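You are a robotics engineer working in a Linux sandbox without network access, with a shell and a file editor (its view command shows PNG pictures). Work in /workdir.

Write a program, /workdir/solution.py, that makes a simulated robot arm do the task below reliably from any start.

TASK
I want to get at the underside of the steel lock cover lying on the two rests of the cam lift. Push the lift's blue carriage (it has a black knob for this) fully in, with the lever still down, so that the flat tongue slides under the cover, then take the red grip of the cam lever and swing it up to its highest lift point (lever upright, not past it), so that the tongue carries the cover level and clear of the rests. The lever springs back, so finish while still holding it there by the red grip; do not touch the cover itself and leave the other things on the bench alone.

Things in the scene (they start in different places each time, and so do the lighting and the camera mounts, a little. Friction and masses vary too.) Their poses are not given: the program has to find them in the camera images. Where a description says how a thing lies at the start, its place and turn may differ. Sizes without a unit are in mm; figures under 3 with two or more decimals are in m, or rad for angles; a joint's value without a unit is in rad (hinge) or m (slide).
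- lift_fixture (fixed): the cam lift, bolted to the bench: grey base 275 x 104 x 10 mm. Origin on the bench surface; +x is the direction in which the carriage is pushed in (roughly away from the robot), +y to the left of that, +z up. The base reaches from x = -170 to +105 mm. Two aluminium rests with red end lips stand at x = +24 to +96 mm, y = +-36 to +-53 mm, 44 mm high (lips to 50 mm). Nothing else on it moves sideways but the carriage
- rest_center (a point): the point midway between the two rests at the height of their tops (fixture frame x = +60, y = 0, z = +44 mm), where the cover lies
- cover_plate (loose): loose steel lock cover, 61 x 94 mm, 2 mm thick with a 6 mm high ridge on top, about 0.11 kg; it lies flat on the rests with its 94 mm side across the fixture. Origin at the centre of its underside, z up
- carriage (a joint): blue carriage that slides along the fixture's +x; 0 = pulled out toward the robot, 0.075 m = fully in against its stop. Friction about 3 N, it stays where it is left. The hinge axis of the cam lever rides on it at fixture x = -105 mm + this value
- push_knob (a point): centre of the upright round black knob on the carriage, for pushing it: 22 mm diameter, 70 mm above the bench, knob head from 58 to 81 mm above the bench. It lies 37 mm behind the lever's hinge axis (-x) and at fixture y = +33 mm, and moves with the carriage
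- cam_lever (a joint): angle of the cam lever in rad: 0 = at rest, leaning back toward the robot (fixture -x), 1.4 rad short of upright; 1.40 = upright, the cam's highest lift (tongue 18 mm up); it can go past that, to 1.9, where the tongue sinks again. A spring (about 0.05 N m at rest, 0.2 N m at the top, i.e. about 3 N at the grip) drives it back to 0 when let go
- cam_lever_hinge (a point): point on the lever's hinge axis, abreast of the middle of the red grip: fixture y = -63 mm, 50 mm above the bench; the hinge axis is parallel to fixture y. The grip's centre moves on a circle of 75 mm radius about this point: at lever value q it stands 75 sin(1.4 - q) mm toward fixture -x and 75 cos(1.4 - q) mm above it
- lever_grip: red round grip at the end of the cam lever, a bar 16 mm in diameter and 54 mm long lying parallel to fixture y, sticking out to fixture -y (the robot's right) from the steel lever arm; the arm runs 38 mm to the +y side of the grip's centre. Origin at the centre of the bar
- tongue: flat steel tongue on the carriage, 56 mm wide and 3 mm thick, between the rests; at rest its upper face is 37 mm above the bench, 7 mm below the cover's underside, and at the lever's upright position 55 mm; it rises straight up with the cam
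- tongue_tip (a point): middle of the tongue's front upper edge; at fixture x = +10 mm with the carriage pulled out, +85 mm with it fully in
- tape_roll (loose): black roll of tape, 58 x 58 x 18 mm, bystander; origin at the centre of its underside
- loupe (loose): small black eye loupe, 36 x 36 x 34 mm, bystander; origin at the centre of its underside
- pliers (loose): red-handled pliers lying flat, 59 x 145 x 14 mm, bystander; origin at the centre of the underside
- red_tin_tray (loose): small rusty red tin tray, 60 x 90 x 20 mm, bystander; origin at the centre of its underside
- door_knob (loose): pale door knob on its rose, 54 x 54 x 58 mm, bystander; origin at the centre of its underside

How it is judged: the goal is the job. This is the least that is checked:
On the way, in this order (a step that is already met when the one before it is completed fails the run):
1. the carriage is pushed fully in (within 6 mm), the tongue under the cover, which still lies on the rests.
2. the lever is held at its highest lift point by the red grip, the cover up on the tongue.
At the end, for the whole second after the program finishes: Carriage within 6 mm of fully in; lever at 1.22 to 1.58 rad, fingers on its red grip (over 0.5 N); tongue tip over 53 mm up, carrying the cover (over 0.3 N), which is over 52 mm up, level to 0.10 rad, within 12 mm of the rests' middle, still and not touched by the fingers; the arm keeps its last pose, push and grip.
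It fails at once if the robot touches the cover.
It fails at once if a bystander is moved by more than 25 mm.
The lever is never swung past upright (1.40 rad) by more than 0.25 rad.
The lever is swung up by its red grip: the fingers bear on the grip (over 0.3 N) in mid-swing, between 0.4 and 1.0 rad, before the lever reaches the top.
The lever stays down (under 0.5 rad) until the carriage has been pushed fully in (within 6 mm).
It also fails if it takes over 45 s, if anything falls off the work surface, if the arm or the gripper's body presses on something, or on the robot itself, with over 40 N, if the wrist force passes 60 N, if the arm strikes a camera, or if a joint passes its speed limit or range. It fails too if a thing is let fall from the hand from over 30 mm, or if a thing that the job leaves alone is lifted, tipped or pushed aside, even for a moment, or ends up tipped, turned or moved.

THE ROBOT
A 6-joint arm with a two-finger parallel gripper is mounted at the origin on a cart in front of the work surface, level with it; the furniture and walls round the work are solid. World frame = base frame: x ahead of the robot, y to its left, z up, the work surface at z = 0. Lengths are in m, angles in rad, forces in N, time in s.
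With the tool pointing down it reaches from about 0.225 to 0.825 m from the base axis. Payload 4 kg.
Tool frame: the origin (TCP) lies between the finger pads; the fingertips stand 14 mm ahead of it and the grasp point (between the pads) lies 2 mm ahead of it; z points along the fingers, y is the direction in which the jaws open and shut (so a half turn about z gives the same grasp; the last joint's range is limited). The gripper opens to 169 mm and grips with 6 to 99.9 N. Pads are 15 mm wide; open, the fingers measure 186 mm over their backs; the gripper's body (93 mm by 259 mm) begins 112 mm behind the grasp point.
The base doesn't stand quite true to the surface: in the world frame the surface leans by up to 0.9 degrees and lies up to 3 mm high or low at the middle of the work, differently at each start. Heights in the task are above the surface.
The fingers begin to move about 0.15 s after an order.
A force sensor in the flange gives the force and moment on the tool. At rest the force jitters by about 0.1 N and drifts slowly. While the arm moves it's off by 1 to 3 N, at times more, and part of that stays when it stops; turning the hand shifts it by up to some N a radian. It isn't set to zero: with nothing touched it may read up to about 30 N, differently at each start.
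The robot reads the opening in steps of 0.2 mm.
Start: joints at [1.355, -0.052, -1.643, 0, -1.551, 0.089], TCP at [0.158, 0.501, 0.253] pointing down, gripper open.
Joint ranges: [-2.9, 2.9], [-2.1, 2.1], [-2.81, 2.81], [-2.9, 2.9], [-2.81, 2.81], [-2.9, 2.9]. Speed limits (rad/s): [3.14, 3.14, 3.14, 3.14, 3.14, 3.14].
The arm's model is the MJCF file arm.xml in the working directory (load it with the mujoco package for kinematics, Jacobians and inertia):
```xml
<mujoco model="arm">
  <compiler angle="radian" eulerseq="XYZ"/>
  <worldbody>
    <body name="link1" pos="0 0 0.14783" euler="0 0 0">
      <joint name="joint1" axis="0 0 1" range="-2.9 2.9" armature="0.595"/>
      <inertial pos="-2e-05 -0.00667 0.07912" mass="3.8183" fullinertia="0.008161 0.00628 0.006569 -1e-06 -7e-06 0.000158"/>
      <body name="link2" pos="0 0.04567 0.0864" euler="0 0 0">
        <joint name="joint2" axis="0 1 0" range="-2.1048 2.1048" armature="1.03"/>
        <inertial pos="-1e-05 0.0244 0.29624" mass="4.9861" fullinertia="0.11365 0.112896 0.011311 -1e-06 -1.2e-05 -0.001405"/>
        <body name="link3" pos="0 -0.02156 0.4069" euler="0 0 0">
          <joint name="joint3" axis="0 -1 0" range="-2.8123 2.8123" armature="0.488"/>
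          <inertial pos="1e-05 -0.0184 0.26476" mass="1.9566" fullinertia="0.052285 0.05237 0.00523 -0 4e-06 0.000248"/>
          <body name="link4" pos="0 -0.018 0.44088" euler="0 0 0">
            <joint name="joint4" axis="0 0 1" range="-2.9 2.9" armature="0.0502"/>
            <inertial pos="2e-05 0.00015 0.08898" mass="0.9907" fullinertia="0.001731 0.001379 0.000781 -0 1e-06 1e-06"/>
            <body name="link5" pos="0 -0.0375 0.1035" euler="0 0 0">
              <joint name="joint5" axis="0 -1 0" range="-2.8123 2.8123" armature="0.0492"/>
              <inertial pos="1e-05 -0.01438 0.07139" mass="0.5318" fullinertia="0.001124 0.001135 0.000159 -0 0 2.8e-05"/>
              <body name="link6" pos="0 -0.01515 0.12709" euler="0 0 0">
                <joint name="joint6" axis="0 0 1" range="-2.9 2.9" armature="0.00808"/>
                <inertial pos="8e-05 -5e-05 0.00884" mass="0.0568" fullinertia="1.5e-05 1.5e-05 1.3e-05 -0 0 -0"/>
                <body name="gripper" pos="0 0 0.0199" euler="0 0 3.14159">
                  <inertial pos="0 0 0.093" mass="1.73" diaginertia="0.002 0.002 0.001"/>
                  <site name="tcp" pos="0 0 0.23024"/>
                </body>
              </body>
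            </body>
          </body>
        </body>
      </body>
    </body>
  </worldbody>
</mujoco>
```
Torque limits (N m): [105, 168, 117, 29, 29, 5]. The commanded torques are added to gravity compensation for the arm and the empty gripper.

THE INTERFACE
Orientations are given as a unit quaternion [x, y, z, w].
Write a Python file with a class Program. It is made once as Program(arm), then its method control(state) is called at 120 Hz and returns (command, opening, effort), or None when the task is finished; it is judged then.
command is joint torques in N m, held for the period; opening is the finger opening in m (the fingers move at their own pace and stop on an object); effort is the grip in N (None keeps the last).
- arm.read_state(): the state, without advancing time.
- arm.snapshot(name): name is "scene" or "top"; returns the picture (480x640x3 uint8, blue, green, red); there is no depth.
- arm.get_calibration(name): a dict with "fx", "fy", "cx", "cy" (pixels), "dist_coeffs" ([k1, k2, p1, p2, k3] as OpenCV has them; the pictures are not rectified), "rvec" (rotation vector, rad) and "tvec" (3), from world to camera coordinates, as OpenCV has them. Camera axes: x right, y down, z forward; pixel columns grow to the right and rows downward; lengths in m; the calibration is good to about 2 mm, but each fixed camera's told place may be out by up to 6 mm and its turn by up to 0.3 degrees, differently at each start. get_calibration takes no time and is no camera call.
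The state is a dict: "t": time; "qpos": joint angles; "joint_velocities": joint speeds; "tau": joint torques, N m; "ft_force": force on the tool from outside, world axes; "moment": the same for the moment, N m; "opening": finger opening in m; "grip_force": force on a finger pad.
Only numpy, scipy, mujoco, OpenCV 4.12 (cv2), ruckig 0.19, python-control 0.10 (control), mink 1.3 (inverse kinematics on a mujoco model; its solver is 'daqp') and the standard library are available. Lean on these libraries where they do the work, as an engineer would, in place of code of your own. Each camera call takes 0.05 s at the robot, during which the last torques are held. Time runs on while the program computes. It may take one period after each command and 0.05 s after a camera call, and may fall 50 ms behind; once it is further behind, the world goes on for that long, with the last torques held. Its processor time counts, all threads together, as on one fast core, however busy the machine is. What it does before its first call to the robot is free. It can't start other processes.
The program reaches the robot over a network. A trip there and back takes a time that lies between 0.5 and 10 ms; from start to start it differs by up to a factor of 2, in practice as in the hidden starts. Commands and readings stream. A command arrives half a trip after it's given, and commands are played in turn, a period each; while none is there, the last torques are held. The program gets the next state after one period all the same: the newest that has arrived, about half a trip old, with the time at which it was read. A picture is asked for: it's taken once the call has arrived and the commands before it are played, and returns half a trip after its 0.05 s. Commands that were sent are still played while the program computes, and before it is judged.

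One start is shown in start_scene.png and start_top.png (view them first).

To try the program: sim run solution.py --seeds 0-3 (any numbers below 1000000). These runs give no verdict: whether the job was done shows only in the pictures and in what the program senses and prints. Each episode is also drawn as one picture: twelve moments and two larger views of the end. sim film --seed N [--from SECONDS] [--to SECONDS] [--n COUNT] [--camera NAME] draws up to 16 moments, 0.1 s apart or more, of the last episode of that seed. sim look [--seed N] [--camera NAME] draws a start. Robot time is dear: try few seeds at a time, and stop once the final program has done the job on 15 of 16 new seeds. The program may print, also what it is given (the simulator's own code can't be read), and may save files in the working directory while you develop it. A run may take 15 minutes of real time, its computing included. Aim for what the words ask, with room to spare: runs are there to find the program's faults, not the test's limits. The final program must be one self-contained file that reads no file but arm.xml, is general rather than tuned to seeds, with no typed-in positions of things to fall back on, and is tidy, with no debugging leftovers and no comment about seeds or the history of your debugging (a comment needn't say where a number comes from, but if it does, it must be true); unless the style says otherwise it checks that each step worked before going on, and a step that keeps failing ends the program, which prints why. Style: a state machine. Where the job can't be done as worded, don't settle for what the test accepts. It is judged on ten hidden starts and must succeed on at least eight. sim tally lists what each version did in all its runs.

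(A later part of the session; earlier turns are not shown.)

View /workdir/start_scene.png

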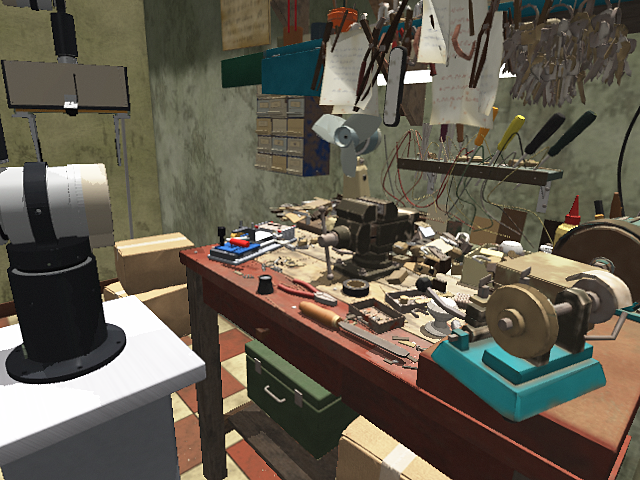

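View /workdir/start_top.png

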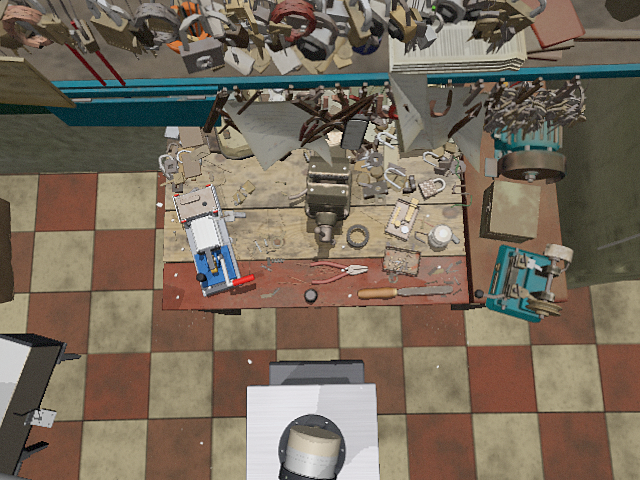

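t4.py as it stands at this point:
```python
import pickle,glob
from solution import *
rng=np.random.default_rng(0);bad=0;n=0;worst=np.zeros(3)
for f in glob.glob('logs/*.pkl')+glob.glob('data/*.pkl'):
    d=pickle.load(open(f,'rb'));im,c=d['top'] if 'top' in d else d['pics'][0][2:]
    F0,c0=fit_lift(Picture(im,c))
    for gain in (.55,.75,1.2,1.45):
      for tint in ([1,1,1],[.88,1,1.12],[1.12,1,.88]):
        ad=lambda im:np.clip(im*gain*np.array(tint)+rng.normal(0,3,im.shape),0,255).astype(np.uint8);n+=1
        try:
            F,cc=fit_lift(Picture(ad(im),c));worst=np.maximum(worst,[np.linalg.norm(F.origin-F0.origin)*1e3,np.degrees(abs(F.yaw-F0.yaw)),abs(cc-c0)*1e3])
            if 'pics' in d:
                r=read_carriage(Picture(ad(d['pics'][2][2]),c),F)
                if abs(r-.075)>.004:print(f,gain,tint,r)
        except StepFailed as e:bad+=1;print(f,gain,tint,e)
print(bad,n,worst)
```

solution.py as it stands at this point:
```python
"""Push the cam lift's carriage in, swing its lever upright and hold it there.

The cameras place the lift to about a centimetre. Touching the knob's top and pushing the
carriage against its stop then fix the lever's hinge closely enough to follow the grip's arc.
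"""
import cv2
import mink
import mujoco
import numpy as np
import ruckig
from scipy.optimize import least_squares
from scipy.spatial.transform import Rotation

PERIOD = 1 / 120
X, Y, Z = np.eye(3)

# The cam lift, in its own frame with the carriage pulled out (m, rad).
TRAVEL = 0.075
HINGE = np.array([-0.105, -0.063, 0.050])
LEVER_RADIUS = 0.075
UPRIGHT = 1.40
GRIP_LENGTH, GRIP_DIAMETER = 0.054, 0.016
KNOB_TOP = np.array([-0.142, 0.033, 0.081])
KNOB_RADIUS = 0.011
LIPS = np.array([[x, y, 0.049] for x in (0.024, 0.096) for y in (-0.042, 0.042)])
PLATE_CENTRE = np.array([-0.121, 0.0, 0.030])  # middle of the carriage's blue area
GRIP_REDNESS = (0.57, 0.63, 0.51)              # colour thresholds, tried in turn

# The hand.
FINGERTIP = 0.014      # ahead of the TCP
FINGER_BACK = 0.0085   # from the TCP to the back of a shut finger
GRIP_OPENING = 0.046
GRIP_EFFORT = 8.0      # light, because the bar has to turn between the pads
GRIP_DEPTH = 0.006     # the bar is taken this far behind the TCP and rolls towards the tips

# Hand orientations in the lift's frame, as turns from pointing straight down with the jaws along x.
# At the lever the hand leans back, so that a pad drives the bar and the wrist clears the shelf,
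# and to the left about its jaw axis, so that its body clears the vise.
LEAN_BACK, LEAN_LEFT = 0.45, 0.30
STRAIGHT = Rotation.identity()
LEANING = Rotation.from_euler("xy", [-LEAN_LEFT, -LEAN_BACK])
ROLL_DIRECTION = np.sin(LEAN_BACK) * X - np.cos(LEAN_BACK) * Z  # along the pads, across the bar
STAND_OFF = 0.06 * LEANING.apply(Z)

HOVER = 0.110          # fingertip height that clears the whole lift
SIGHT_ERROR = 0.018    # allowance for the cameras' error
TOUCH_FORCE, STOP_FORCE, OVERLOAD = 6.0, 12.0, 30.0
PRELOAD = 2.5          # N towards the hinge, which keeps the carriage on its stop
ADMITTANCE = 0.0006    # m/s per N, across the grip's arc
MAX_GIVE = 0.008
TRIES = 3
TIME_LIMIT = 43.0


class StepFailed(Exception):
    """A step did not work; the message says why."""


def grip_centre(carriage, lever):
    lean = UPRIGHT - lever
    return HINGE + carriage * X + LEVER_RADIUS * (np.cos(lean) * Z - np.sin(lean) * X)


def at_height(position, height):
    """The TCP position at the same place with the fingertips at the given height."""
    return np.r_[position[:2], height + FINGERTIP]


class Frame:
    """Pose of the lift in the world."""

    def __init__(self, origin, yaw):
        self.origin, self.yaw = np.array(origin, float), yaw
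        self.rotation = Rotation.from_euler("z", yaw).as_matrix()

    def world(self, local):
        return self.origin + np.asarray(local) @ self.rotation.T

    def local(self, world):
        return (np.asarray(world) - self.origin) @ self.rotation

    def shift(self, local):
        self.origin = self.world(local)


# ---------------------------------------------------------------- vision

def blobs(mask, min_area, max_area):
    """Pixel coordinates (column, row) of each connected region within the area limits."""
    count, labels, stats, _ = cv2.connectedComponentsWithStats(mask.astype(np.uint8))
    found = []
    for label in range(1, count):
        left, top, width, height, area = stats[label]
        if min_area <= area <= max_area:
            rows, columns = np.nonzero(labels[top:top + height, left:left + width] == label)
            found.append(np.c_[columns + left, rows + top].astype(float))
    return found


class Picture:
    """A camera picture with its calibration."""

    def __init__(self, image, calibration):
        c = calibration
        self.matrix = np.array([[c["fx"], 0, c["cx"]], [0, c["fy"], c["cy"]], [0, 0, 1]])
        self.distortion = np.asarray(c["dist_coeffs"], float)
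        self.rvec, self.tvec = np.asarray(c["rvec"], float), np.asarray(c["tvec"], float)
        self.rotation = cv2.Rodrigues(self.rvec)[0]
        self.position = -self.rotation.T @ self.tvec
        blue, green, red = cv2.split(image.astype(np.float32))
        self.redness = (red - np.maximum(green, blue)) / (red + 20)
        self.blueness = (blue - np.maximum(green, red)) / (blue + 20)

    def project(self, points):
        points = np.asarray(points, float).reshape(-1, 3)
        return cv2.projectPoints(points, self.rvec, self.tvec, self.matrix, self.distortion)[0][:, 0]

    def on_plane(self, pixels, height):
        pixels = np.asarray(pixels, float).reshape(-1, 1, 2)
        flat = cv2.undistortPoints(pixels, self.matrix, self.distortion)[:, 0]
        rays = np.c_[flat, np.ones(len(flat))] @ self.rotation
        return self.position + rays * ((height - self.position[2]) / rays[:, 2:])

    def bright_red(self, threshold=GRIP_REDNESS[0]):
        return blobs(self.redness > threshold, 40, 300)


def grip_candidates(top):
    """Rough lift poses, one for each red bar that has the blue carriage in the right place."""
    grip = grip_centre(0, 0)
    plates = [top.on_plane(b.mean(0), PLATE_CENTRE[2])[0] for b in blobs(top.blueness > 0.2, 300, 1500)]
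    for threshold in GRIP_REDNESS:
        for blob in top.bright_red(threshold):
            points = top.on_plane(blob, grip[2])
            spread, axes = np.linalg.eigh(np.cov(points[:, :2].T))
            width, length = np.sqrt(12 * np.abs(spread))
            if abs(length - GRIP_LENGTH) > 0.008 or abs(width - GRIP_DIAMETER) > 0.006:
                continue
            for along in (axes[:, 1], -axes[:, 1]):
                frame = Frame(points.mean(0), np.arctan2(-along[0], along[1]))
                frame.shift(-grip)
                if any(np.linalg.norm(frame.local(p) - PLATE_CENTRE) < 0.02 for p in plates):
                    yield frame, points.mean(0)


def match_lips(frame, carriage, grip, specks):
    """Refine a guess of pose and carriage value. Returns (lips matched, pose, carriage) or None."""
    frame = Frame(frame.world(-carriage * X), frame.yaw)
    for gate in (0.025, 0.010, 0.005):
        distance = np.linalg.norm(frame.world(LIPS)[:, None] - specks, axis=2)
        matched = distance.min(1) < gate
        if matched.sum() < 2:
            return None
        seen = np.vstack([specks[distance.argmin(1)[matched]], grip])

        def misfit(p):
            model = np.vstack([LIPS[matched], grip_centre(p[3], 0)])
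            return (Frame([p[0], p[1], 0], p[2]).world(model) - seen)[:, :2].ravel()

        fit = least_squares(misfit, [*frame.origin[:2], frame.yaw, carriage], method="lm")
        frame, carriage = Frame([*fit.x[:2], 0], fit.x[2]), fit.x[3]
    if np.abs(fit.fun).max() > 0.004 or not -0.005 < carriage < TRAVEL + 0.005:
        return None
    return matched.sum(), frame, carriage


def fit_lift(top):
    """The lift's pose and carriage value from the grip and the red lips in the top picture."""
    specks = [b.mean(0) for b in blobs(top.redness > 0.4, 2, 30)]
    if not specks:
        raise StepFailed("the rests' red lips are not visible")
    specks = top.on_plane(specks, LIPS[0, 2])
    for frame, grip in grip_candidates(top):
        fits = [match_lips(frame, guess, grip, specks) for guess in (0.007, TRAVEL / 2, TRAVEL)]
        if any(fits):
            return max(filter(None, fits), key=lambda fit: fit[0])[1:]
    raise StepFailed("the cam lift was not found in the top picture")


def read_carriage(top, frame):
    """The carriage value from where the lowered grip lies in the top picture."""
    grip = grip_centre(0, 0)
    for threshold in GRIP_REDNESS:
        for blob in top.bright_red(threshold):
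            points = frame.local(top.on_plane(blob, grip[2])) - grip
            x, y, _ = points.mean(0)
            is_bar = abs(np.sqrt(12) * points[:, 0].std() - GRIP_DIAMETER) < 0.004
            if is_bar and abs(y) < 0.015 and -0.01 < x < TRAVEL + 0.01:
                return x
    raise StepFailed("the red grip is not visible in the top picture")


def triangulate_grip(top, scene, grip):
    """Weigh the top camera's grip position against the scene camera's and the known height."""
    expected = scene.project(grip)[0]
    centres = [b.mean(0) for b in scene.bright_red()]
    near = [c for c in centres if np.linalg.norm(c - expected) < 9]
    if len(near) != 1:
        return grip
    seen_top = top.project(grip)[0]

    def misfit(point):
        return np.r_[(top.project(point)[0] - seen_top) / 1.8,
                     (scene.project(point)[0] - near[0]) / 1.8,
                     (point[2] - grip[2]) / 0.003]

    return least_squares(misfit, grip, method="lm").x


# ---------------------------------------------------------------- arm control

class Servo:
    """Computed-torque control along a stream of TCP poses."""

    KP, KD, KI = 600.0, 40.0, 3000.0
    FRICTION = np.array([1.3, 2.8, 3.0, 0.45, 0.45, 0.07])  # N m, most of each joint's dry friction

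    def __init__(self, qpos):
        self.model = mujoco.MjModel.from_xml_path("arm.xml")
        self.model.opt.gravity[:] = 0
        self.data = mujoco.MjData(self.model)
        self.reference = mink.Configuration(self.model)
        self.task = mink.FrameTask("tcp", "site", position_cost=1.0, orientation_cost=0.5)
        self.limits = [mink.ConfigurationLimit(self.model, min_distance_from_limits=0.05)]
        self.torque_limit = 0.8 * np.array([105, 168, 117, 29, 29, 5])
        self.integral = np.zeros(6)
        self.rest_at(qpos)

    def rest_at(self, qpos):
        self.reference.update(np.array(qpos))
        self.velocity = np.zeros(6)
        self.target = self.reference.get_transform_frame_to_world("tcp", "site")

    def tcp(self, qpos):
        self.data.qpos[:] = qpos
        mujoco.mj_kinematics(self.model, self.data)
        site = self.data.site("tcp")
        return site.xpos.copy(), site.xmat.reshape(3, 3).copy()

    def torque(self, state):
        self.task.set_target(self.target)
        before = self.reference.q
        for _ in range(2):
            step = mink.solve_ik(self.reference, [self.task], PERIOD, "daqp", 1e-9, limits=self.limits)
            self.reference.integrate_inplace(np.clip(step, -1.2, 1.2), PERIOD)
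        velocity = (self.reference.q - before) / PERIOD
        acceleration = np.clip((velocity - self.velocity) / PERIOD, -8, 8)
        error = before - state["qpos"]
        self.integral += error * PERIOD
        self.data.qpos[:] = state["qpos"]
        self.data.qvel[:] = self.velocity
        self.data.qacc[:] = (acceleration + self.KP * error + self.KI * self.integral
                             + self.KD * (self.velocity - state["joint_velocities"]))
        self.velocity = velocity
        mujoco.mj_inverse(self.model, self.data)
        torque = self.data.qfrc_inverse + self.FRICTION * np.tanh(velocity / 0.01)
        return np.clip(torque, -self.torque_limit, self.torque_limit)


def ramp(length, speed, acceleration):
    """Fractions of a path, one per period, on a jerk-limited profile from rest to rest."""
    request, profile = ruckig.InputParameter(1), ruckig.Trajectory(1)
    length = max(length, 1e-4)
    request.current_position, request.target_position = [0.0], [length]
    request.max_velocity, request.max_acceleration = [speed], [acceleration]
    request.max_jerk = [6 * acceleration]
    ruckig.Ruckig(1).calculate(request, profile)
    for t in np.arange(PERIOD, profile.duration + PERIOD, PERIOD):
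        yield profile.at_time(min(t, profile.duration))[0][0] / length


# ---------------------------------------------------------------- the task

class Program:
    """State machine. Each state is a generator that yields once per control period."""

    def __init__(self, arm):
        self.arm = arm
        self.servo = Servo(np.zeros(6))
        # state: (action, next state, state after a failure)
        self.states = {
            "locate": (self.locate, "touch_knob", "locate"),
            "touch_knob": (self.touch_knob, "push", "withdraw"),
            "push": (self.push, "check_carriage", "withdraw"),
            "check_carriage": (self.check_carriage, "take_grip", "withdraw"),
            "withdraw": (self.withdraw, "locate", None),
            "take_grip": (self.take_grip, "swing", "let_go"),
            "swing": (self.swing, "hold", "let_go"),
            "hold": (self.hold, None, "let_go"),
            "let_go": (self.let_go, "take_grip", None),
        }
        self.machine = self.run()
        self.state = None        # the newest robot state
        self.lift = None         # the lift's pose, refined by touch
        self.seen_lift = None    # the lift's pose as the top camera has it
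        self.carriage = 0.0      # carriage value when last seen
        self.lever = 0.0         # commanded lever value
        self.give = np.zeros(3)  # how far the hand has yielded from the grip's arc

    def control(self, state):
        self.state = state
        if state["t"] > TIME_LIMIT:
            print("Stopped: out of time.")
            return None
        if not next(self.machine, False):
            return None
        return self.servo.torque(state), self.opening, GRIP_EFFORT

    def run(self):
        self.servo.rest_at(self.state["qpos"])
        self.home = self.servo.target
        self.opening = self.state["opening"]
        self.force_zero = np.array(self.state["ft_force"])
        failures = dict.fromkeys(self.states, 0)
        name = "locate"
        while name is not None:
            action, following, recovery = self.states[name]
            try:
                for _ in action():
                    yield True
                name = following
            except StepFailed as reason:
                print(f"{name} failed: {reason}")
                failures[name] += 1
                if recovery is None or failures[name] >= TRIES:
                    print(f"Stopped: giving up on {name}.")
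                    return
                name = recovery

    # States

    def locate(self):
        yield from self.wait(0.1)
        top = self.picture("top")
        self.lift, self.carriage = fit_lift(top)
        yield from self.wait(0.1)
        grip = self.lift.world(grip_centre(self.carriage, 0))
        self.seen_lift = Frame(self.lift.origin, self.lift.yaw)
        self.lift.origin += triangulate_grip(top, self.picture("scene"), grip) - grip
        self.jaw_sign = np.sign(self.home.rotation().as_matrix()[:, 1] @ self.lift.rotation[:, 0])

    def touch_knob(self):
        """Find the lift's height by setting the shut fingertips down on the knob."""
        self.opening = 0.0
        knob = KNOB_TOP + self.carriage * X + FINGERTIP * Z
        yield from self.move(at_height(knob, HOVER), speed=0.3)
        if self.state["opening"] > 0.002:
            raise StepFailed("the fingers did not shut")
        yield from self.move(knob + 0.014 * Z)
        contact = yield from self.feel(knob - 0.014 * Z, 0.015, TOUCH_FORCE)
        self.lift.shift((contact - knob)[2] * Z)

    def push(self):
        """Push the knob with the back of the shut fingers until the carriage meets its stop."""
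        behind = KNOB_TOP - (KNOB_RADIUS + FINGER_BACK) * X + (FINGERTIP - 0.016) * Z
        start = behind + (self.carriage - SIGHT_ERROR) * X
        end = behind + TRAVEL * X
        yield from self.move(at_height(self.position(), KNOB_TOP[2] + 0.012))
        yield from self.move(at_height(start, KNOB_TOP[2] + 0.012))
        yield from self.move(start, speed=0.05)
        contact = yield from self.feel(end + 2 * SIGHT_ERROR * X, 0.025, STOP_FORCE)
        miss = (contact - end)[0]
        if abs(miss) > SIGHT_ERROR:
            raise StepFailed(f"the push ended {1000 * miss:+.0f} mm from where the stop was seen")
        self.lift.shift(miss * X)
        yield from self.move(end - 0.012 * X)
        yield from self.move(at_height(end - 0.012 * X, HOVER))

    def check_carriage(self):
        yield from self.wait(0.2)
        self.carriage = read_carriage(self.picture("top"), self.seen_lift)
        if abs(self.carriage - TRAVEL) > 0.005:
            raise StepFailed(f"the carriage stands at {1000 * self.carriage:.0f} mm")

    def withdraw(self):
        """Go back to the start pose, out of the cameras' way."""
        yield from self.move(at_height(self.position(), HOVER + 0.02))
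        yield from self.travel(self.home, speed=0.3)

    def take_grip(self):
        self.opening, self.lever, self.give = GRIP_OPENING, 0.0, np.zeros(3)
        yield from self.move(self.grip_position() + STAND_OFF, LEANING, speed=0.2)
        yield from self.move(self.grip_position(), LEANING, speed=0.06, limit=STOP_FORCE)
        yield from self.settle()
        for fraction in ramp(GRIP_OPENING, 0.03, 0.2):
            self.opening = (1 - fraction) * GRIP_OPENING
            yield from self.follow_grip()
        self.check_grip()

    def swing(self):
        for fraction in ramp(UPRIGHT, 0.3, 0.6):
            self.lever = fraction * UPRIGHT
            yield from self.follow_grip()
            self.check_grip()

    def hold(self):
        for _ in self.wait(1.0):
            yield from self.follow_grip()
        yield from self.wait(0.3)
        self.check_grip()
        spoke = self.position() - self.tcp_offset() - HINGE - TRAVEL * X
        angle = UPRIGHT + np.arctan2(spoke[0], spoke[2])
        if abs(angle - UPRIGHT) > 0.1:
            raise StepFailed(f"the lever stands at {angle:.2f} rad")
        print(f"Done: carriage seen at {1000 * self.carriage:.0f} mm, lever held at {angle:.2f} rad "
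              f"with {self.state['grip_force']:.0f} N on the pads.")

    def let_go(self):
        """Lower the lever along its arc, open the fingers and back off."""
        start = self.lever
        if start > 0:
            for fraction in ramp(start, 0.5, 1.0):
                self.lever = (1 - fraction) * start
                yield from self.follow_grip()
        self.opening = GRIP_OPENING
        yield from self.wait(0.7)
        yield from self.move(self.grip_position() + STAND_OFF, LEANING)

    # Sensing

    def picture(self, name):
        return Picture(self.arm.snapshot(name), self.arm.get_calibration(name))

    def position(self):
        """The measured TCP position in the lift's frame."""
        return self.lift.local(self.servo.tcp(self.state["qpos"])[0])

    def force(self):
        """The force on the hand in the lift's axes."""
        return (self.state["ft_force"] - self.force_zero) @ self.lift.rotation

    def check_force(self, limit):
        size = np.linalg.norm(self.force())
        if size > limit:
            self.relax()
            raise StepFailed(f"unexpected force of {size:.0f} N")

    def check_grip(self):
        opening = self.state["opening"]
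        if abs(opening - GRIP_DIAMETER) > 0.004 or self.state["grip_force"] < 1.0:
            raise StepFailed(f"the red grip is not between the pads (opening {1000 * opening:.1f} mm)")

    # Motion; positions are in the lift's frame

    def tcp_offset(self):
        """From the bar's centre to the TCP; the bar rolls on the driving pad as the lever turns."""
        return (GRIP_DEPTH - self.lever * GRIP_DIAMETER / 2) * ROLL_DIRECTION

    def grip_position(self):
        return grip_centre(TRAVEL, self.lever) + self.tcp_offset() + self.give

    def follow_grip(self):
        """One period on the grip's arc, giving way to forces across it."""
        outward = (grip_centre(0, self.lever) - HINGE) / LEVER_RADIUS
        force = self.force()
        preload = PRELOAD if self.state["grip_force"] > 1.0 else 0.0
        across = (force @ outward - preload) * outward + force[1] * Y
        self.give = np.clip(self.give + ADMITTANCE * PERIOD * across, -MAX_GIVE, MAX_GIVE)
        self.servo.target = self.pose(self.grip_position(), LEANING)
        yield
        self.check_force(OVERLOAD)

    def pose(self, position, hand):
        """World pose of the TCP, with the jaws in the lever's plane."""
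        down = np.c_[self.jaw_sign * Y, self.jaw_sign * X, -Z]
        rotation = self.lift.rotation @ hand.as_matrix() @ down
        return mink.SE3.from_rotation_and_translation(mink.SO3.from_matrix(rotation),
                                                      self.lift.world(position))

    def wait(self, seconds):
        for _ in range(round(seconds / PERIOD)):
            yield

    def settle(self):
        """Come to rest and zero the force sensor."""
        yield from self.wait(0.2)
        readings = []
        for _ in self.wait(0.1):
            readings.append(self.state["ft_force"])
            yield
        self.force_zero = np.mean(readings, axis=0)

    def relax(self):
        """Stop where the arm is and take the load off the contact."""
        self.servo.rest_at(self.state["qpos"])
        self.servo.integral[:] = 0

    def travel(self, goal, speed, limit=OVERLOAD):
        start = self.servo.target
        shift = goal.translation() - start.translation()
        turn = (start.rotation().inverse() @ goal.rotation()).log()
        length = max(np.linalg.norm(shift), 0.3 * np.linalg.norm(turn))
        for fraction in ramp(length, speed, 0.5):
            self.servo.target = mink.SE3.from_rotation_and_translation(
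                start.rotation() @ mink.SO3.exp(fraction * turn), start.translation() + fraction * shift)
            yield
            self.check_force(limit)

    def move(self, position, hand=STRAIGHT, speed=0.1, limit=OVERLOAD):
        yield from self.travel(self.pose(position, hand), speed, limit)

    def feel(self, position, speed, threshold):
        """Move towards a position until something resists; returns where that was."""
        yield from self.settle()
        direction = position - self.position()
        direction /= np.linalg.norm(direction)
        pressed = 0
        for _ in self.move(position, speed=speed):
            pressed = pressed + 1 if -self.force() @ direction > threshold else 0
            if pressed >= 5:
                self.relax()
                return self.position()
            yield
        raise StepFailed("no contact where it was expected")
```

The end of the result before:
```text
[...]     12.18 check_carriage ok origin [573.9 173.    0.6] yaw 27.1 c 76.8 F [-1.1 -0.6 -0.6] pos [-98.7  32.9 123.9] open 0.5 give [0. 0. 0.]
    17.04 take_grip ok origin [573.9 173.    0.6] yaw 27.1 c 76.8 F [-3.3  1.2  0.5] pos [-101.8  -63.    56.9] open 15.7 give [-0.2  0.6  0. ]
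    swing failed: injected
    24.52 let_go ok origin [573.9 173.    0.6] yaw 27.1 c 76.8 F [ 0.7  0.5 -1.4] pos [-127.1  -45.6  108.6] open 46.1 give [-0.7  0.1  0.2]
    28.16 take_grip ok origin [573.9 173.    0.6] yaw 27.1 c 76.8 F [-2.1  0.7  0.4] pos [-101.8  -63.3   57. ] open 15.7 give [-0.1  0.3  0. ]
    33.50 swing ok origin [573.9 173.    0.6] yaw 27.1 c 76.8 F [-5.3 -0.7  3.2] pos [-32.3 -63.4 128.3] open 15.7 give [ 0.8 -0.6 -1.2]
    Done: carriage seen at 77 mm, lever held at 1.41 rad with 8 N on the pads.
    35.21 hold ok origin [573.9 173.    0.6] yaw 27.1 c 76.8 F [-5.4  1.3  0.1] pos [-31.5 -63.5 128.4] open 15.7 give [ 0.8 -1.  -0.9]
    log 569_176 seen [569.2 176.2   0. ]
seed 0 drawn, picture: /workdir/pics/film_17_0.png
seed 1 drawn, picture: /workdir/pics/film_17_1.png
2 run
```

```bash
cd /workdir; cat > t5.py <<'E'
import pickle,glob
from solution import *
for f in glob.glob('data/*.pkl'):
    im,c=pickle.load(open(f,'rb'))['top'];P=Picture(im,c);F,cc=fit_lift(P)
    g=lambda p:im[tuple(P.project(F.world(p))[0].round().astype(int)[::-1])]
    print(g([-.15+cc,0,.03]),g([-.11+cc,.033,.03]),g(grip_centre(cc,0)),g([-.15,.1,0]),g([-.03,0,.037]))
E
python t5.py
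python - <<'E'
s=open('/workdir/solution.py').read()
s=s.replace("self.blueness = (blue - np.maximum(green, red)) / (blue + 20)","self.blueness = (blue - red) / (blue + 20)").replace("top.blueness > 0.2,","top.blueness > 0.3,")
open('/workdir/solution.py','w').write(s)
E
python t4.py
```

```text
[207 141  82] [196 131  72] [ 62  68 230] [ 82  95 150] [214 210 219]
[216 146  81] [215 149  85] [ 72  81 235] [ 76  95 167] [234 234 232]
[197 134  78] [193 131  74] [ 56  60 232] [ 68  88 149] [214 215 218]
[193 130  64] [192 126  66] [ 69  76 224] [ 67  89 147] [197 201 203]
[178 115  74] [176 119  76] [ 68  79 216] [ 79  96 153] [219 214 216]
[225 160  89] [224 163  93] [ 83  90 238] [ 78 102 175] [235 231 237]
[170 112  63] [186 122  71] [ 68  75 234] [ 75  95 158] [213 216 221]
[181 126  72] [182 127  74] [ 42  54 234] [ 71  92 151] [183 192 193]
logs/564_207.pkl 0.55 [1.12, 1, 0.88] the red grip is not visible in the top picture
data/488b38.pkl 0.55 [1.12, 1, 0.88] the cam lift was not found in the top picture
2 192 [1.37807446 0.48321002 1.24918896]
```

```bash
cd /workdir; sed -i 's/GRIP_REDNESS = (0.57, 0.63, 0.51)      /GRIP_REDNESS = (0.57, 0.63, 0.51, 0.46)/' solution.py; python t4.py; cat solution.py; sim run solution.py --seeds 100-107
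```

```text
0 192 [1.37807446 0.48321002 1.24918896]
"""Push the cam lift's carriage in, swing its lever upright and hold it there.

The cameras place the lift to about a centimetre. Touching the knob's top and pushing the
carriage against its stop then fix the lever's hinge closely enough to follow the grip's arc.
"""
import cv2
import mink
import mujoco
import numpy as np
import ruckig
from scipy.optimize import least_squares
from scipy.spatial.transform import Rotation

PERIOD = 1 / 120
X, Y, Z = np.eye(3)

# The cam lift, in its own frame with the carriage pulled out (m, rad).
TRAVEL = 0.075
HINGE = np.array([-0.105, -0.063, 0.050])
LEVER_RADIUS = 0.075
UPRIGHT = 1.40
GRIP_LENGTH, GRIP_DIAMETER = 0.054, 0.016
KNOB_TOP = np.array([-0.142, 0.033, 0.081])
KNOB_RADIUS = 0.011
LIPS = np.array([[x, y, 0.049] for x in (0.024, 0.096) for y in (-0.042, 0.042)])
PLATE_CENTRE = np.array([-0.121, 0.0, 0.030])  # middle of the carriage's blue area
GRIP_REDNESS = (0.57, 0.63, 0.51, 0.46)        # colour thresholds, tried in turn

# The hand.
FINGERTIP = 0.014      # ahead of the TCP
FINGER_BACK = 0.0085   # from the TCP to the back of a shut finger
GRIP_OPENING = 0.046
GRIP_EFFORT = 8.0      # light, because the bar has to turn between the pads
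GRIP_DEPTH = 0.006     # the bar is taken this far behind the TCP and rolls towards the tips

# Hand orientations in the lift's frame, as turns from pointing straight down with the jaws along x.
# At the lever the hand leans back, so that a pad drives the bar and the wrist clears the shelf,
# and to the left about its jaw axis, so that its body clears the vise.
LEAN_BACK, LEAN_LEFT = 0.45, 0.30
STRAIGHT = Rotation.identity()
LEANING = Rotation.from_euler("xy", [-LEAN_LEFT, -LEAN_BACK])
ROLL_DIRECTION = np.sin(LEAN_BACK) * X - np.cos(LEAN_BACK) * Z  # along the pads, across the bar
STAND_OFF = 0.06 * LEANING.apply(Z)

HOVER = 0.110          # fingertip height that clears the whole lift
SIGHT_ERROR = 0.018    # allowance for the cameras' error
TOUCH_FORCE, STOP_FORCE, OVERLOAD = 6.0, 12.0, 30.0
PRELOAD = 2.5          # N towards the hinge, which keeps the carriage on its stop
ADMITTANCE = 0.0006    # m/s per N, across the grip's arc
MAX_GIVE = 0.008
TRIES = 3
TIME_LIMIT = 43.0


class StepFailed(Exception):
    """A step did not work; the message says why."""


def grip_centre(carriage, lever):
    lean = UPRIGHT - lever
    return HINGE + carriage * X + LEVER_RADIUS * (np.cos(lean) * Z - np.sin(lean) * X)


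def at_height(position, height):
    """The TCP position at the same place with the fingertips at the given height."""
    return np.r_[position[:2], height + FINGERTIP]


class Frame:
    """Pose of the lift in the world."""

    def __init__(self, origin, yaw):
        self.origin, self.yaw = np.array(origin, float), yaw
        self.rotation = Rotation.from_euler("z", yaw).as_matrix()

    def world(self, local):
        return self.origin + np.asarray(local) @ self.rotation.T

    def local(self, world):
        return (np.asarray(world) - self.origin) @ self.rotation

    def shift(self, local):
        self.origin = self.world(local)


# ---------------------------------------------------------------- vision

def blobs(mask, min_area, max_area):
    """Pixel coordinates (column, row) of each connected region within the area limits."""
    count, labels, stats, _ = cv2.connectedComponentsWithStats(mask.astype(np.uint8))
    found = []
    for label in range(1, count):
        left, top, width, height, area = stats[label]
        if min_area <= area <= max_area:
            rows, columns = np.nonzero(labels[top:top + height, left:left + width] == label)
            found.append(np.c_[columns + left, rows + top].astype(float))
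    return found


class Picture:
    """A camera picture with its calibration."""

    def __init__(self, image, calibration):
        c = calibration
        self.matrix = np.array([[c["fx"], 0, c["cx"]], [0, c["fy"], c["cy"]], [0, 0, 1]])
        self.distortion = np.asarray(c["dist_coeffs"], float)
        self.rvec, self.tvec = np.asarray(c["rvec"], float), np.asarray(c["tvec"], float)
        self.rotation = cv2.Rodrigues(self.rvec)[0]
        self.position = -self.rotation.T @ self.tvec
        blue, green, red = cv2.split(image.astype(np.float32))
        self.redness = (red - np.maximum(green, blue)) / (red + 20)
        self.blueness = (blue - red) / (blue + 20)

    def project(self, points):
        points = np.asarray(points, float).reshape(-1, 3)
        return cv2.projectPoints(points, self.rvec, self.tvec, self.matrix, self.distortion)[0][:, 0]

    def on_plane(self, pixels, height):
        pixels = np.asarray(pixels, float).reshape(-1, 1, 2)
        flat = cv2.undistortPoints(pixels, self.matrix, self.distortion)[:, 0]
        rays = np.c_[flat, np.ones(len(flat))] @ self.rotation
        return self.position + rays * ((height - self.position[2]) / rays[:, 2:])

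    def bright_red(self, threshold=GRIP_REDNESS[0]):
        return blobs(self.redness > threshold, 40, 300)


def grip_candidates(top):
    """Rough lift poses, one for each red bar that has the blue carriage in the right place."""
    grip = grip_centre(0, 0)
    plates = [top.on_plane(b.mean(0), PLATE_CENTRE[2])[0] for b in blobs(top.blueness > 0.3, 300, 1500)]
    for threshold in GRIP_REDNESS:
        for blob in top.bright_red(threshold):
            points = top.on_plane(blob, grip[2])
            spread, axes = np.linalg.eigh(np.cov(points[:, :2].T))
            width, length = np.sqrt(12 * np.abs(spread))
            if abs(length - GRIP_LENGTH) > 0.008 or abs(width - GRIP_DIAMETER) > 0.006:
                continue
            for along in (axes[:, 1], -axes[:, 1]):
                frame = Frame(points.mean(0), np.arctan2(-along[0], along[1]))
                frame.shift(-grip)
                if any(np.linalg.norm(frame.local(p) - PLATE_CENTRE) < 0.02 for p in plates):
                    yield frame, points.mean(0)


def match_lips(frame, carriage, grip, specks):
    """Refine a guess of pose and carriage value. Returns (lips matched, pose, carriage) or None."""
    frame = Frame(frame.world(-carriage * X), frame.yaw)
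    for gate in (0.025, 0.010, 0.005):
        distance = np.linalg.norm(frame.world(LIPS)[:, None] - specks, axis=2)
        matched = distance.min(1) < gate
        if matched.sum() < 2:
            return None
        seen = np.vstack([specks[distance.argmin(1)[matched]], grip])

        def misfit(p):
            model = np.vstack([LIPS[matched], grip_centre(p[3], 0)])
            return (Frame([p[0], p[1], 0], p[2]).world(model) - seen)[:, :2].ravel()

        fit = least_squares(misfit, [*frame.origin[:2], frame.yaw, carriage], method="lm")
        frame, carriage = Frame([*fit.x[:2], 0], fit.x[2]), fit.x[3]
    if np.abs(fit.fun).max() > 0.004 or not -0.005 < carriage < TRAVEL + 0.005:
        return None
    return matched.sum(), frame, carriage


def fit_lift(top):
    """The lift's pose and carriage value from the grip and the red lips in the top picture."""
    specks = [b.mean(0) for b in blobs(top.redness > 0.4, 2, 30)]
    if not specks:
        raise StepFailed("the rests' red lips are not visible")
    specks = top.on_plane(specks, LIPS[0, 2])
    for frame, grip in grip_candidates(top):
        fits = [match_lips(frame, guess, grip, specks) for guess in (0.007, TRAVEL / 2, TRAVEL)]
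        if any(fits):
            return max(filter(None, fits), key=lambda fit: fit[0])[1:]
    raise StepFailed("the cam lift was not found in the top picture")


def read_carriage(top, frame):
    """The carriage value from where the lowered grip lies in the top picture."""
    grip = grip_centre(0, 0)
    for threshold in GRIP_REDNESS:
        for blob in top.bright_red(threshold):
            points = frame.local(top.on_plane(blob, grip[2])) - grip
            x, y, _ = points.mean(0)
            is_bar = abs(np.sqrt(12) * points[:, 0].std() - GRIP_DIAMETER) < 0.004
            if is_bar and abs(y) < 0.015 and -0.01 < x < TRAVEL + 0.01:
                return x
    raise StepFailed("the red grip is not visible in the top picture")


def triangulate_grip(top, scene, grip):
    """Weigh the top camera's grip position against the scene camera's and the known height."""
    expected = scene.project(grip)[0]
    centres = [b.mean(0) for b in scene.bright_red()]
    near = [c for c in centres if np.linalg.norm(c - expected) < 9]
    if len(near) != 1:
        return grip
    seen_top = top.project(grip)[0]

    def misfit(point):
        return np.r_[(top.project(point)[0] - seen_top) / 1.8,
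                     (scene.project(point)[0] - near[0]) / 1.8,
                     (point[2] - grip[2]) / 0.003]

    return least_squares(misfit, grip, method="lm").x


# ---------------------------------------------------------------- arm control

class Servo:
    """Computed-torque control along a stream of TCP poses."""

    KP, KD, KI = 600.0, 40.0, 3000.0
    FRICTION = np.array([1.3, 2.8, 3.0, 0.45, 0.45, 0.07])  # N m, most of each joint's dry friction

    def __init__(self, qpos):
        self.model = mujoco.MjModel.from_xml_path("arm.xml")
        self.model.opt.gravity[:] = 0
        self.data = mujoco.MjData(self.model)
        self.reference = mink.Configuration(self.model)
        self.task = mink.FrameTask("tcp", "site", position_cost=1.0, orientation_cost=0.5)
        self.limits = [mink.ConfigurationLimit(self.model, min_distance_from_limits=0.05)]
        self.torque_limit = 0.8 * np.array([105, 168, 117, 29, 29, 5])
        self.integral = np.zeros(6)
        self.rest_at(qpos)

    def rest_at(self, qpos):
        self.reference.update(np.array(qpos))
        self.velocity = np.zeros(6)
        self.target = self.reference.get_transform_frame_to_world("tcp", "site")

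    def tcp(self, qpos):
        self.data.qpos[:] = qpos
        mujoco.mj_kinematics(self.model, self.data)
        site = self.data.site("tcp")
        return site.xpos.copy(), site.xmat.reshape(3, 3).copy()

    def torque(self, state):
        self.task.set_target(self.target)
        before = self.reference.q
        for _ in range(2):
            step = mink.solve_ik(self.reference, [self.task], PERIOD, "daqp", 1e-9, limits=self.limits)
            self.reference.integrate_inplace(np.clip(step, -1.2, 1.2), PERIOD)
        velocity = (self.reference.q - before) / PERIOD
        acceleration = np.clip((velocity - self.velocity) / PERIOD, -8, 8)
        error = before - state["qpos"]
        self.integral += error * PERIOD
        self.data.qpos[:] = state["qpos"]
        self.data.qvel[:] = self.velocity
        self.data.qacc[:] = (acceleration + self.KP * error + self.KI * self.integral
                             + self.KD * (self.velocity - state["joint_velocities"]))
        self.velocity = velocity
        mujoco.mj_inverse(self.model, self.data)
        torque = self.data.qfrc_inverse + self.FRICTION * np.tanh(velocity / 0.01)
        return np.clip(torque, -self.torque_limit, self.torque_limit)


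def ramp(length, speed, acceleration):
    """Fractions of a path, one per period, on a jerk-limited profile from rest to rest."""
    request, profile = ruckig.InputParameter(1), ruckig.Trajectory(1)
    length = max(length, 1e-4)
    request.current_position, request.target_position = [0.0], [length]
    request.max_velocity, request.max_acceleration = [speed], [acceleration]
    request.max_jerk = [6 * acceleration]
    ruckig.Ruckig(1).calculate(request, profile)
    for t in np.arange(PERIOD, profile.duration + PERIOD, PERIOD):
        yield profile.at_time(min(t, profile.duration))[0][0] / length


# ---------------------------------------------------------------- the task

class Program:
    """State machine. Each state is a generator that yields once per control period."""

    def __init__(self, arm):
        self.arm = arm
        self.servo = Servo(np.zeros(6))
        # state: (action, next state, state after a failure)
        self.states = {
            "locate": (self.locate, "touch_knob", "locate"),
            "touch_knob": (self.touch_knob, "push", "withdraw"),
            "push": (self.push, "check_carriage", "withdraw"),
            "check_carriage": (self.check_carriage, "take_grip", "withdraw"),
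            "withdraw": (self.withdraw, "locate", None),
            "take_grip": (self.take_grip, "swing", "let_go"),
            "swing": (self.swing, "hold", "let_go"),
            "hold": (self.hold, None, "let_go"),
            "let_go": (self.let_go, "take_grip", None),
        }
        self.machine = self.run()
        self.state = None        # the newest robot state
        self.lift = None         # the lift's pose, refined by touch
        self.seen_lift = None    # the lift's pose as the top camera has it
        self.carriage = 0.0      # carriage value when last seen
        self.lever = 0.0         # commanded lever value
        self.give = np.zeros(3)  # how far the hand has yielded from the grip's arc

    def control(self, state):
        self.state = state
        if state["t"] > TIME_LIMIT:
            print("Stopped: out of time.")
            return None
        if not next(self.machine, False):
            return None
        return self.servo.torque(state), self.opening, GRIP_EFFORT

    def run(self):
        self.servo.rest_at(self.state["qpos"])
        self.home = self.servo.target
        self.opening = self.state["opening"]
        self.force_zero = np.array(self.state["ft_force"])
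        failures = dict.fromkeys(self.states, 0)
        name = "locate"
        while name is not None:
            action, following, recovery = self.states[name]
            try:
                for _ in action():
                    yield True
                name = following
            except StepFailed as reason:
                print(f"{name} failed: {reason}")
                failures[name] += 1
                if recovery is None or failures[name] >= TRIES:
                    print(f"Stopped: giving up on {name}.")
                    return
                name = recovery

    # States

    def locate(self):
        yield from self.wait(0.1)
        top = self.picture("top")
        self.lift, self.carriage = fit_lift(top)
        yield from self.wait(0.1)
        grip = self.lift.world(grip_centre(self.carriage, 0))
        self.seen_lift = Frame(self.lift.origin, self.lift.yaw)
        self.lift.origin += triangulate_grip(top, self.picture("scene"), grip) - grip
        self.jaw_sign = np.sign(self.home.rotation().as_matrix()[:, 1] @ self.lift.rotation[:, 0])

    def touch_knob(self):
        """Find the lift's height by setting the shut fingertips down on the knob."""
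        self.opening = 0.0
        knob = KNOB_TOP + self.carriage * X + FINGERTIP * Z
        yield from self.move(at_height(knob, HOVER), speed=0.3)
        if self.state["opening"] > 0.002:
            raise StepFailed("the fingers did not shut")
        yield from self.move(knob + 0.014 * Z)
        contact = yield from self.feel(knob - 0.014 * Z, 0.015, TOUCH_FORCE)
        self.lift.shift((contact - knob)[2] * Z)

    def push(self):
        """Push the knob with the back of the shut fingers until the carriage meets its stop."""
        behind = KNOB_TOP - (KNOB_RADIUS + FINGER_BACK) * X + (FINGERTIP - 0.016) * Z
        start = behind + (self.carriage - SIGHT_ERROR) * X
        end = behind + TRAVEL * X
        yield from self.move(at_height(self.position(), KNOB_TOP[2] + 0.012))
        yield from self.move(at_height(start, KNOB_TOP[2] + 0.012))
        yield from self.move(start, speed=0.05)
        contact = yield from self.feel(end + 2 * SIGHT_ERROR * X, 0.025, STOP_FORCE)
        miss = (contact - end)[0]
        if abs(miss) > SIGHT_ERROR:
            raise StepFailed(f"the push ended {1000 * miss:+.0f} mm from where the stop was seen")
        self.lift.shift(miss * X)
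        yield from self.move(end - 0.012 * X)
        yield from self.move(at_height(end - 0.012 * X, HOVER))

    def check_carriage(self):
        yield from self.wait(0.2)
        self.carriage = read_carriage(self.picture("top"), self.seen_lift)
        if abs(self.carriage - TRAVEL) > 0.005:
            raise StepFailed(f"the carriage stands at {1000 * self.carriage:.0f} mm")

    def withdraw(self):
        """Go back to the start pose, out of the cameras' way."""
        yield from self.move(at_height(self.position(), HOVER + 0.02))
        yield from self.travel(self.home, speed=0.3)

    def take_grip(self):
        self.opening, self.lever, self.give = GRIP_OPENING, 0.0, np.zeros(3)
        yield from self.move(self.grip_position() + STAND_OFF, LEANING, speed=0.2)
        yield from self.move(self.grip_position(), LEANING, speed=0.06, limit=STOP_FORCE)
        yield from self.settle()
        for fraction in ramp(GRIP_OPENING, 0.03, 0.2):
            self.opening = (1 - fraction) * GRIP_OPENING
            yield from self.follow_grip()
        self.check_grip()

    def swing(self):
        for fraction in ramp(UPRIGHT, 0.3, 0.6):
            self.lever = fraction * UPRIGHT
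            yield from self.follow_grip()
            self.check_grip()

    def hold(self):
        for _ in self.wait(1.0):
            yield from self.follow_grip()
        yield from self.wait(0.3)
        self.check_grip()
        spoke = self.position() - self.tcp_offset() - HINGE - TRAVEL * X
        angle = UPRIGHT + np.arctan2(spoke[0], spoke[2])
        if abs(angle - UPRIGHT) > 0.1:
            raise StepFailed(f"the lever stands at {angle:.2f} rad")
        print(f"Done: carriage seen at {1000 * self.carriage:.0f} mm, lever held at {angle:.2f} rad "
              f"with {self.state['grip_force']:.0f} N on the pads.")

    def let_go(self):
        """Lower the lever along its arc, open the fingers and back off."""
        start = self.lever
        if start > 0:
            for fraction in ramp(start, 0.5, 1.0):
                self.lever = (1 - fraction) * start
                yield from self.follow_grip()
        self.opening = GRIP_OPENING
        yield from self.wait(0.7)
        yield from self.move(self.grip_position() + STAND_OFF, LEANING)

    # Sensing

    def picture(self, name):
        return Picture(self.arm.snapshot(name), self.arm.get_calibration(name))

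    def position(self):
        """The measured TCP position in the lift's frame."""
        return self.lift.local(self.servo.tcp(self.state["qpos"])[0])

    def force(self):
        """The force on the hand in the lift's axes."""
        return (self.state["ft_force"] - self.force_zero) @ self.lift.rotation

    def check_force(self, limit):
        size = np.linalg.norm(self.force())
        if size > limit:
            self.relax()
            raise StepFailed(f"unexpected force of {size:.0f} N")

    def check_grip(self):
        opening = self.state["opening"]
        if abs(opening - GRIP_DIAMETER) > 0.004 or self.state["grip_force"] < 1.0:
            raise StepFailed(f"the red grip is not between the pads (opening {1000 * opening:.1f} mm)")

    # Motion; positions are in the lift's frame

    def tcp_offset(self):
        """From the bar's centre to the TCP; the bar rolls on the driving pad as the lever turns."""
        return (GRIP_DEPTH - self.lever * GRIP_DIAMETER / 2) * ROLL_DIRECTION

    def grip_position(self):
        return grip_centre(TRAVEL, self.lever) + self.tcp_offset() + self.give

    def follow_grip(self):
        """One period on the grip's arc, giving way to forces across it."""
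        outward = (grip_centre(0, self.lever) - HINGE) / LEVER_RADIUS
        force = self.force()
        preload = PRELOAD if self.state["grip_force"] > 1.0 else 0.0
        across = (force @ outward - preload) * outward + force[1] * Y
        self.give = np.clip(self.give + ADMITTANCE * PERIOD * across, -MAX_GIVE, MAX_GIVE)
        self.servo.target = self.pose(self.grip_position(), LEANING)
        yield
        self.check_force(OVERLOAD)

    def pose(self, position, hand):
        """World pose of the TCP, with the jaws in the lever's plane."""
        down = np.c_[self.jaw_sign * Y, self.jaw_sign * X, -Z]
        rotation = self.lift.rotation @ hand.as_matrix() @ down
        return mink.SE3.from_rotation_and_translation(mink.SO3.from_matrix(rotation),
                                                      self.lift.world(position))

    def wait(self, seconds):
        for _ in range(round(seconds / PERIOD)):
            yield

    def settle(self):
        """Come to rest and zero the force sensor."""
        yield from self.wait(0.2)
        readings = []
        for _ in self.wait(0.1):
            readings.append(self.state["ft_force"])
            yield
        self.force_zero = np.mean(readings, axis=0)

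    def relax(self):
        """Stop where the arm is and take the load off the contact."""
        self.servo.rest_at(self.state["qpos"])
        self.servo.integral[:] = 0

    def travel(self, goal, speed, limit=OVERLOAD):
        start = self.servo.target
        shift = goal.translation() - start.translation()
        turn = (start.rotation().inverse() @ goal.rotation()).log()
        length = max(np.linalg.norm(shift), 0.3 * np.linalg.norm(turn))
        for fraction in ramp(length, speed, 0.5):
            self.servo.target = mink.SE3.from_rotation_and_translation(
                start.rotation() @ mink.SO3.exp(fraction * turn), start.translation() + fraction * shift)
            yield
            self.check_force(limit)

    def move(self, position, hand=STRAIGHT, speed=0.1, limit=OVERLOAD):
        yield from self.travel(self.pose(position, hand), speed, limit)

    def feel(self, position, speed, threshold):
        """Move towards a position until something resists; returns where that was."""
        yield from self.settle()
        direction = position - self.position()
        direction /= np.linalg.norm(direction)
        pressed = 0
        for _ in self.move(position, speed=speed):
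            pressed = pressed + 1 if -self.force() @ direction > threshold else 0
            if pressed >= 5:
                self.relax()
                return self.position()
            yield
        raise StepFailed("no contact where it was expected")
seed 100: ran (24.95 s)
  peaks (forces smoothed over 0.04 s; joint_speed as a share of its limit): {'wrist_N': 11.84, 'joint_speed': 0.29}
  printed:
    locate failed: the cam lift was not found in the top picture
    Done: carriage seen at 77 mm, lever held at 1.41 rad with 8 N on the pads.
seed 101: ran (25.04 s)
  peaks (forces smoothed over 0.04 s; joint_speed as a share of its limit): {'wrist_N': 14.17, 'joint_speed': 0.34}
  printed:
    Done: carriage seen at 76 mm, lever held at 1.39 rad with 8 N on the pads.
seed 102: ran (24.08 s)
  peaks (forces smoothed over 0.04 s; joint_speed as a share of its limit): {'wrist_N': 12.37, 'joint_speed': 0.32}
  printed:
    Done: carriage seen at 75 mm, lever held at 1.41 rad with 8 N on the pads.
seed 103: ran (24.49 s, 0.12 s of it while the program computed)
  peaks (forces smoothed over 0.04 s; joint_speed as a share of its limit): {'wrist_N': 14.56, 'joint_speed': 0.36}
  printed:
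    Done: carriage seen at 75 mm, lever held at 1.40 rad with 8 N on the pads.
seed 104: ran (24.52 s, 0.11 s of it while the program computed)
  peaks (forces smoothed over 0.04 s; joint_speed as a share of its limit): {'wrist_N': 11.79, 'joint_speed': 0.32}
  printed:
    Done: carriage seen at 77 mm, lever held at 1.41 rad with 8 N on the pads.
seed 105: ran (24.27 s, 0.05 s of it while the program computed)
  peaks (forces smoothed over 0.04 s; joint_speed as a share of its limit): {'wrist_N': 12.88, 'joint_speed': 0.35}
  printed:
    Done: carriage seen at 75 mm, lever held at 1.41 rad with 8 N on the pads.
seed 106: ran (25.28 s)
  peaks (forces smoothed over 0.04 s; joint_speed as a share of its limit): {'wrist_N': 15.28, 'joint_speed': 0.33}
  printed:
    Done: carriage seen at 75 mm, lever held at 1.40 rad with 8 N on the pads.
seed 107: ran (25.12 s)
  peaks (forces smoothed over 0.04 s; joint_speed as a share of its limit): {'wrist_N': 13.0, 'joint_speed': 0.36}
  printed:
    Done: carriage seen at 78 mm, lever held at 1.41 rad with 8 N on the pads.
seed 100 drawn, picture: /workdir/pics/film_25_100.png
seed 101 drawn, picture: /workdir/pics/film_25_101.png
seed 102 drawn, picture: /workdir/pics/film_25_102.png
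seed 103 drawn, picture: /workdir/pics/film_25_103.png
seed 104 drawn, picture: /workdir/pics/film_25_104.png
seed 105 drawn, picture: /workdir/pics/film_25_105.png
seed 106 drawn, picture: /workdir/pics/film_25_106.png
seed 107 drawn, picture: /workdir/pics/film_25_107.png
8 run
```

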